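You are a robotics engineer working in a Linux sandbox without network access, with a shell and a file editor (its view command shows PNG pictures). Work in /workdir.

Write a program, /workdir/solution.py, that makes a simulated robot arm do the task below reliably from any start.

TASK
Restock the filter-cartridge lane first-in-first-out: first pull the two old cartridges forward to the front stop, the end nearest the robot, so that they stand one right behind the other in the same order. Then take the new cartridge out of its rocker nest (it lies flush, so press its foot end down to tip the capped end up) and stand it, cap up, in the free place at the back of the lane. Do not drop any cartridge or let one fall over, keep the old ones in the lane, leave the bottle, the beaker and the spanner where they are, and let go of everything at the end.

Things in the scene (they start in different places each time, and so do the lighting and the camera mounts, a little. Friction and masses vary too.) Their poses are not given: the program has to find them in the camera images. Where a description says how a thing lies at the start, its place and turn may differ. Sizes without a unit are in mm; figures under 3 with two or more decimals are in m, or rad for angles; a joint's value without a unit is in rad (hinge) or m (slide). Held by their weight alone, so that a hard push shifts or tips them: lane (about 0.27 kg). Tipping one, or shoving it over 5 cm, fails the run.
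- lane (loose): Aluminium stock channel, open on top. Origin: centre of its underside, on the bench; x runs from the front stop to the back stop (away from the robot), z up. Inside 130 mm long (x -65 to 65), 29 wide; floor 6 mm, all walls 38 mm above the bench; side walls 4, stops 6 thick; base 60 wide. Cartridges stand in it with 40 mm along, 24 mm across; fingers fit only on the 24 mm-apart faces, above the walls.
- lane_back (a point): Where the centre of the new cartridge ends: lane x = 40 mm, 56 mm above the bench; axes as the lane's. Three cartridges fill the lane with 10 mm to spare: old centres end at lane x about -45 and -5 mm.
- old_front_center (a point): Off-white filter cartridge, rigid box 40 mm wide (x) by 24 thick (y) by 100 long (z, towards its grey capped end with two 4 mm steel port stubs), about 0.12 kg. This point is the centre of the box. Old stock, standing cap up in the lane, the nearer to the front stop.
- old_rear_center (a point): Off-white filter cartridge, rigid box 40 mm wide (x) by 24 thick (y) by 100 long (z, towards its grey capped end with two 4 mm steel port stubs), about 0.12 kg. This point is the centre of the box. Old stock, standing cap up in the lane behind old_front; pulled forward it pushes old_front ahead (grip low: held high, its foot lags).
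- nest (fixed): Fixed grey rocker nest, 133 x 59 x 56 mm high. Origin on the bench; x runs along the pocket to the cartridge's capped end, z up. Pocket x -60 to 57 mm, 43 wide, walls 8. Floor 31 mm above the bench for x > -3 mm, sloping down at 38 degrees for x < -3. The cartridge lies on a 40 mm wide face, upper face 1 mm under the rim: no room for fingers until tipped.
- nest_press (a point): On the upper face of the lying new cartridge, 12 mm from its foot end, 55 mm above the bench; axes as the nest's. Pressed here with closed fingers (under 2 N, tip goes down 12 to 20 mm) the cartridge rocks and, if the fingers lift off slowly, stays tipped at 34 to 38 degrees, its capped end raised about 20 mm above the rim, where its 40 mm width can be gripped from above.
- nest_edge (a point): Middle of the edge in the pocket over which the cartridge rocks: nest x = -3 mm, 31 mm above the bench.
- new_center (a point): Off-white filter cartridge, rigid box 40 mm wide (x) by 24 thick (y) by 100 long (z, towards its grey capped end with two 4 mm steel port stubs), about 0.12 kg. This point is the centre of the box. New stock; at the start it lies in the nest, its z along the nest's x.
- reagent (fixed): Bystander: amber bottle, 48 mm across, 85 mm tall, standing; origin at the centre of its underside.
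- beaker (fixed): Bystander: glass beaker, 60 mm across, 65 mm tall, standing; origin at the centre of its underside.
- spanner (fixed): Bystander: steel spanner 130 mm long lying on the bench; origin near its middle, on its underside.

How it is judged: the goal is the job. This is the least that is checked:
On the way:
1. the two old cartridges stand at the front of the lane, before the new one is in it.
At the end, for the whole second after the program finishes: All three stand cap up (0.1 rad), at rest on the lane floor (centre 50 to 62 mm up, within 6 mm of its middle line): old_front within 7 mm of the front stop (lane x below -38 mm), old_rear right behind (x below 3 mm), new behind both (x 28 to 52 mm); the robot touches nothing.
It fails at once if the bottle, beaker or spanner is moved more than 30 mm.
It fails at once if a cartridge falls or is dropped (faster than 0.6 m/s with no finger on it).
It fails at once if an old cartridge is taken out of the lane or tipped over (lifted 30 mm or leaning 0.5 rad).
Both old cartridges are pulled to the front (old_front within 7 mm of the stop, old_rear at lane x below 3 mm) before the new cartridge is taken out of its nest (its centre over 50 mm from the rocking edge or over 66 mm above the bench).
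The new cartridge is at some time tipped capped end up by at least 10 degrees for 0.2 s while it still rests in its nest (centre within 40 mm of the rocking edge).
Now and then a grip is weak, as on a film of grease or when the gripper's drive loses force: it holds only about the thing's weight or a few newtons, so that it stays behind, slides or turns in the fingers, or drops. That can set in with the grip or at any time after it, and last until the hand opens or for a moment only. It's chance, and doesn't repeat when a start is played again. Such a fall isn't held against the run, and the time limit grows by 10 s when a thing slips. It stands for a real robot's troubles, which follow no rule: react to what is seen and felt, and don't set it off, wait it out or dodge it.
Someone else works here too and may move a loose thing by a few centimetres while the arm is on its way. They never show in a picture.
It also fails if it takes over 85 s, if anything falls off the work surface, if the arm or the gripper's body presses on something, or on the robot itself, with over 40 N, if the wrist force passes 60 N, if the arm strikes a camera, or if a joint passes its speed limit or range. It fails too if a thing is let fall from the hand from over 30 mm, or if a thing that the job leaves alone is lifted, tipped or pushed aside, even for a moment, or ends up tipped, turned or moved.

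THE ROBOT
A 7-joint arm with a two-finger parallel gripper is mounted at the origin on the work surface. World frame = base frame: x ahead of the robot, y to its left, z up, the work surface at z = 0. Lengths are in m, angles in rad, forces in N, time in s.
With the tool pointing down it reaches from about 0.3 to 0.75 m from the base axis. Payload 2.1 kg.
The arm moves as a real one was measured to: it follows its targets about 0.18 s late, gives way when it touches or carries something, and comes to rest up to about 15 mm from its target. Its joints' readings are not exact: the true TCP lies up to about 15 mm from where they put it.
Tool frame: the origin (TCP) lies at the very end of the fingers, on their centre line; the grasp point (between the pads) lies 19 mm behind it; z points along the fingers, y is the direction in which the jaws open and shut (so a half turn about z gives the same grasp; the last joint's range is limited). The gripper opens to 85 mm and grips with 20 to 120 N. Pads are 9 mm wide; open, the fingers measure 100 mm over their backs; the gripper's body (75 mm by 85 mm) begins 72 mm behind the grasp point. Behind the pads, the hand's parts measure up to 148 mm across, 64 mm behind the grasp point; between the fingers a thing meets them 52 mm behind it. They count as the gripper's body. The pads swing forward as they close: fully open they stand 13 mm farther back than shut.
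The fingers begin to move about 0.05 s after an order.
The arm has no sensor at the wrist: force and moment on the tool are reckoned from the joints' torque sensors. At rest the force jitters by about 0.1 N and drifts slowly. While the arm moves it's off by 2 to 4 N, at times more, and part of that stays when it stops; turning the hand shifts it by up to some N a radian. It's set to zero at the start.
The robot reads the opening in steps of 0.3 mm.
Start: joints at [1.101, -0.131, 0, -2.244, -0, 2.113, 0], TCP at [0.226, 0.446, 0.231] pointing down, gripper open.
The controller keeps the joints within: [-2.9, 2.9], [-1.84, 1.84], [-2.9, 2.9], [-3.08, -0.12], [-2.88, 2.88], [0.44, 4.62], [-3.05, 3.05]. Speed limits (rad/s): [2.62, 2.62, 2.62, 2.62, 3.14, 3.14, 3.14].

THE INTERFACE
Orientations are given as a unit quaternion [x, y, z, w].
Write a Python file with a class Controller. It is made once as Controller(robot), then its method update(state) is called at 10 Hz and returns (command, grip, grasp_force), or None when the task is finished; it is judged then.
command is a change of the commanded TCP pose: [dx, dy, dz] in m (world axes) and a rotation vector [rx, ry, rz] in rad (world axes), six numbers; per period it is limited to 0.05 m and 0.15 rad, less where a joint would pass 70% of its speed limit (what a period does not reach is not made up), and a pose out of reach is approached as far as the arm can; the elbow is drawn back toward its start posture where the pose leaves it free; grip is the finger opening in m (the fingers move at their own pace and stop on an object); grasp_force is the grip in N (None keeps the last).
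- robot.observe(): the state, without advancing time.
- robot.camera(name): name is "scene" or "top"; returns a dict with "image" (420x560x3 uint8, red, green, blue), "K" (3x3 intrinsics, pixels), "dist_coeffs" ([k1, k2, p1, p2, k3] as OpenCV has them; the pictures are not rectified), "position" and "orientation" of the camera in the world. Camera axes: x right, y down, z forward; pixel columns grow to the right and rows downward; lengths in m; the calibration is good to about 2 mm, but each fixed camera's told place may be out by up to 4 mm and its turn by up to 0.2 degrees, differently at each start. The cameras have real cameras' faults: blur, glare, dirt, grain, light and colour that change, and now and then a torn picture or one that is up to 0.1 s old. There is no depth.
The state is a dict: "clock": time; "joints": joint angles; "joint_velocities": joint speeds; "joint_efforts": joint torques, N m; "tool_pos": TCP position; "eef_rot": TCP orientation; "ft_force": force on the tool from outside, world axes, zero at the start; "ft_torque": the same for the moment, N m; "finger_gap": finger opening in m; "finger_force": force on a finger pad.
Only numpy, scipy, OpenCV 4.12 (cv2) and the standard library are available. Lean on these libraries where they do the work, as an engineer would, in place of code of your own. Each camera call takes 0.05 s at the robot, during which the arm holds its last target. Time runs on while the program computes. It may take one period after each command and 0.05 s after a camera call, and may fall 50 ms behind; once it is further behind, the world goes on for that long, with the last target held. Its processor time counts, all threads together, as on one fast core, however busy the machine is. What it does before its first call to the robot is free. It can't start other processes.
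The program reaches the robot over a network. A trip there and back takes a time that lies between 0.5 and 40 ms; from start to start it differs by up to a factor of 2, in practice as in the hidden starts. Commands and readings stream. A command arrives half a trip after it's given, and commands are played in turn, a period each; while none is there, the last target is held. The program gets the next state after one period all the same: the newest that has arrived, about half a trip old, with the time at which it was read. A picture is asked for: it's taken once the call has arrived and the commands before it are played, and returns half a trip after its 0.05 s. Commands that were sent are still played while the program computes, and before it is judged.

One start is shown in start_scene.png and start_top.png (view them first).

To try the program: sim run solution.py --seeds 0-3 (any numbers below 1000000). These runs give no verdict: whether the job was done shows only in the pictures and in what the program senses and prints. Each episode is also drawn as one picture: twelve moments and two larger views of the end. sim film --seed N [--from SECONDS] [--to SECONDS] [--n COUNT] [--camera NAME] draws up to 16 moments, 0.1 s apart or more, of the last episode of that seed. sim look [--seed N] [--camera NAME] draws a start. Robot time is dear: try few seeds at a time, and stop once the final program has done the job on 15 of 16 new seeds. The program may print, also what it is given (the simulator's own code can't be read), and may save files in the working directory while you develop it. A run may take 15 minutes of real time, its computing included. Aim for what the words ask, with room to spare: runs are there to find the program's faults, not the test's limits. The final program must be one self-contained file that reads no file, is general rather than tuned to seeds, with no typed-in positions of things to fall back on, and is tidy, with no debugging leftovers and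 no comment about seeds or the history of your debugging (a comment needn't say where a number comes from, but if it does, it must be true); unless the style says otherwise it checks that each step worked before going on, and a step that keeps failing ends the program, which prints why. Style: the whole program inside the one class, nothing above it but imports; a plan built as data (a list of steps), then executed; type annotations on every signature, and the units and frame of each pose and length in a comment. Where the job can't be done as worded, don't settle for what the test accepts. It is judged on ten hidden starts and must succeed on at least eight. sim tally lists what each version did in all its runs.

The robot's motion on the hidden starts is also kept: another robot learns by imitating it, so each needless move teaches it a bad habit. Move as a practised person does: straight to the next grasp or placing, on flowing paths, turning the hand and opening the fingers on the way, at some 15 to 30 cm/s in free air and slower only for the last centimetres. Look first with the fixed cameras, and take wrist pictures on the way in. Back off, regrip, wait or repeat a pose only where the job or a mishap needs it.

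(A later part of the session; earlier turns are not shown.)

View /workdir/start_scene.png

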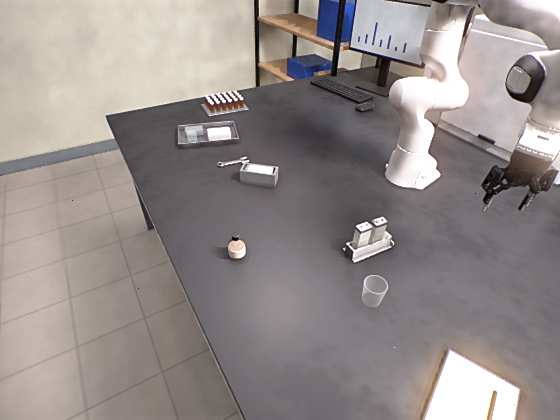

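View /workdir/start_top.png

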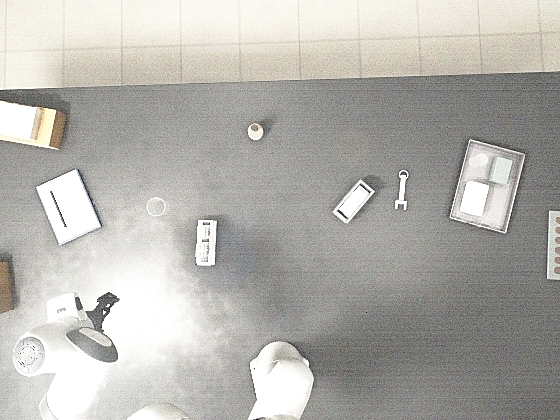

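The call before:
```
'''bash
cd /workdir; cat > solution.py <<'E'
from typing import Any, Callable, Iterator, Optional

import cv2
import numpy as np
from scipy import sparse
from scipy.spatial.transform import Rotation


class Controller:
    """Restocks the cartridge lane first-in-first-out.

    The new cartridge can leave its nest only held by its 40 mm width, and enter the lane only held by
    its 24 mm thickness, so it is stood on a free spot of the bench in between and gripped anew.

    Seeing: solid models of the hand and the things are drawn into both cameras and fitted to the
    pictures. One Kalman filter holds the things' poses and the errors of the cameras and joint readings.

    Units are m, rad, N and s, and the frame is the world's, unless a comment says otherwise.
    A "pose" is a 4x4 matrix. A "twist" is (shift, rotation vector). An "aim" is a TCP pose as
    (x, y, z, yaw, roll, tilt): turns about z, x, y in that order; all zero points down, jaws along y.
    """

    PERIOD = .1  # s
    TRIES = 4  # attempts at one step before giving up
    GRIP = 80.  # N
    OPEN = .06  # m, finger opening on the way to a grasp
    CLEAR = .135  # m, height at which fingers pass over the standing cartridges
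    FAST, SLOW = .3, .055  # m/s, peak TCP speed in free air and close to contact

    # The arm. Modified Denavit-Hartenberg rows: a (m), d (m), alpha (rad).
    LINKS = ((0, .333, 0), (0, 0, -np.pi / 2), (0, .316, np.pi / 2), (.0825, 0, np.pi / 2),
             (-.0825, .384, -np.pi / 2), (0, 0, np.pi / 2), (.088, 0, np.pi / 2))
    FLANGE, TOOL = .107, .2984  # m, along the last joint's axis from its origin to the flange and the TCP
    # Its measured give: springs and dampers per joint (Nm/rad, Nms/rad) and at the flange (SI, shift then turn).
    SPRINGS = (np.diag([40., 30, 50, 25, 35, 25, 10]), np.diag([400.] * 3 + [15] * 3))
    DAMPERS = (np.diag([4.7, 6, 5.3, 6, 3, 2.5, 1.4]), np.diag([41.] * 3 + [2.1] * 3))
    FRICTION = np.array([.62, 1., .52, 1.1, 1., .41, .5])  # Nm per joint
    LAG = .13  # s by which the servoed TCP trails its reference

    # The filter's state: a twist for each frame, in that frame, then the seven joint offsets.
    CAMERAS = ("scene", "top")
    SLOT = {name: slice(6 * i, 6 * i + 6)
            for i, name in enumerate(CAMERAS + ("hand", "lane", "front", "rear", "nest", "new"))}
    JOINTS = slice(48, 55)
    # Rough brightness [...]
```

```text
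seed 1: ran (35.78 s, 1.41 s of it while the program computed)
  peaks (forces smoothed over 0.04 s; joint_speed as a share of its limit): {'wrist_N': 5.2, 'joint_speed': 0.59}
  printed:
    0.0 STEP find the lane and the nest
    0.1   look ['hand', 'lane', 'nest'] hand [-8.8, 1.0, -3.7] dlane [533.2, 157.5] old [-11.7, 0.1] [34.4, 1.0] new nest [-0.1, -0.6, 43.0] d [-0.1, -0.6, 43.0, 1209.2, 1209.2, 1209.2] up 1.57
    0.1 STEP pull the old cartridges to the front
    3.5   look ['hand', 'lane'] hand [-8.8, 7.9, -4.6] dlane [-0.5, -1.4] old [-11.5, 0.0] [34.2, 1.0] new nest [-0.1, -0.6, 43.0] d [-0.0, 0.0, 0.0, 0.0, 0.0, 0.0] up 1.57
    7.6   look ['hand', 'lane'] hand [-9.2, 6.6, -4.0] dlane [-0.2, 0.7] old [-46.3, -0.5] [-5.4, 1.0] new nest [-0.1, -0.6, 43.0] d [0.0, 0.0, 0.0, 0.0, 0.0, 0.0] up 1.57
    7.6 STEP tip the new cartridge up
    12.4   look ['hand', 'nest'] hand [-5.6, 11.3, -3.6] dlane [0.3, -0.2] old [-46.3, -0.5] [-5.4, 1.0] new nest [-9.1, 0.2, 41.8] d [-1.4, 0.2, -0.6, -0.0, -17.0, 0.0] up 0.92
    12.4 STEP stand it on the bench
    13.7   took gap 36.5 F 81
    Mishap while trying to stand it on the bench: the cartridge slipped from the fingers.
    14.1 STEP find the slipped cartridge
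    16.4   search ('new',) 0.32
    16.4   look ['new'] hand [-5.2, 8.2, -4.6] dlane [0.0, -0.0] old [-46.4, -0.6] [-5.4, 1.0] new nest [-9.4, 0.6, 41.6] d [-589.8, 58.6, -23.5, -3.6, 11.2, -141.5] up 0.94
    16.4 STEP stand it on the bench
    18.5   look ['hand', 'nest'] hand [-5.1, 11.4, -3.6] dlane [0.1, -0.1] old [-46.4, -0.6] [-5.5, 1.0] new nest [-8.1, 0.2, 42.2] d [1.3, -0.4, 0.6, 2.2, -0.6, -11.2] up 0.94
    19.9   took gap 36.5 F 80
    23.4   look ['hand'] hand [-8.6, 7.2, -6.5] dlane [-0.3, 0.1] old [-46.4, -0.6] [-5.5, 1.0] new hand [-18.7, -0.0, 29.4] d [-1.9, -0.0, 1.9, 1.1, -19.8, 1.0] up 0.02
    24.3   touch [ 0.9 -0.2  0.3]
    24.6 STEP set it into the back of the lane
    27.2   look ['hand', 'new'] hand [-8.2, 8.7, -4.0] dlane [0.0, 0.1] old [-46.4, -0.6] [-5.5, 1.0] new None [611.6, 69.9, 50.0] d [0.5, -0.0, 0.0, 0.0, 0.0, -33.4] up 0.00
    28.1   took gap 22.0 F 78
    30.0   look ['hand', 'lane'] hand [-9.0, 8.3, -4.1] dlane [0.1, -0.2] old [-46.5, -0.3] [-6.2, 0.5] new hand [1.2, 0.0, 13.7] d [1.5, 0.0, -0.0, -0.7, -2.0, 1.2] up 0.00
    33.3   touch [ 0.3 -0.4  0.2]
    34.4   look ['hand', 'lane'] hand [-8.9, 7.7, -3.6] dlane [0.2, 0.3] old [-46.2, -0.2] [-6.0, 0.5] new lane [39.8, -0.6, 57.0] d [0.2, -0.6, 1.0, -10.5, 19.4, 3.9] up 0.02
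    The lane is restocked.
seed 1 drawn, picture: /workdir/pics/film_19_1.png
1 run
```

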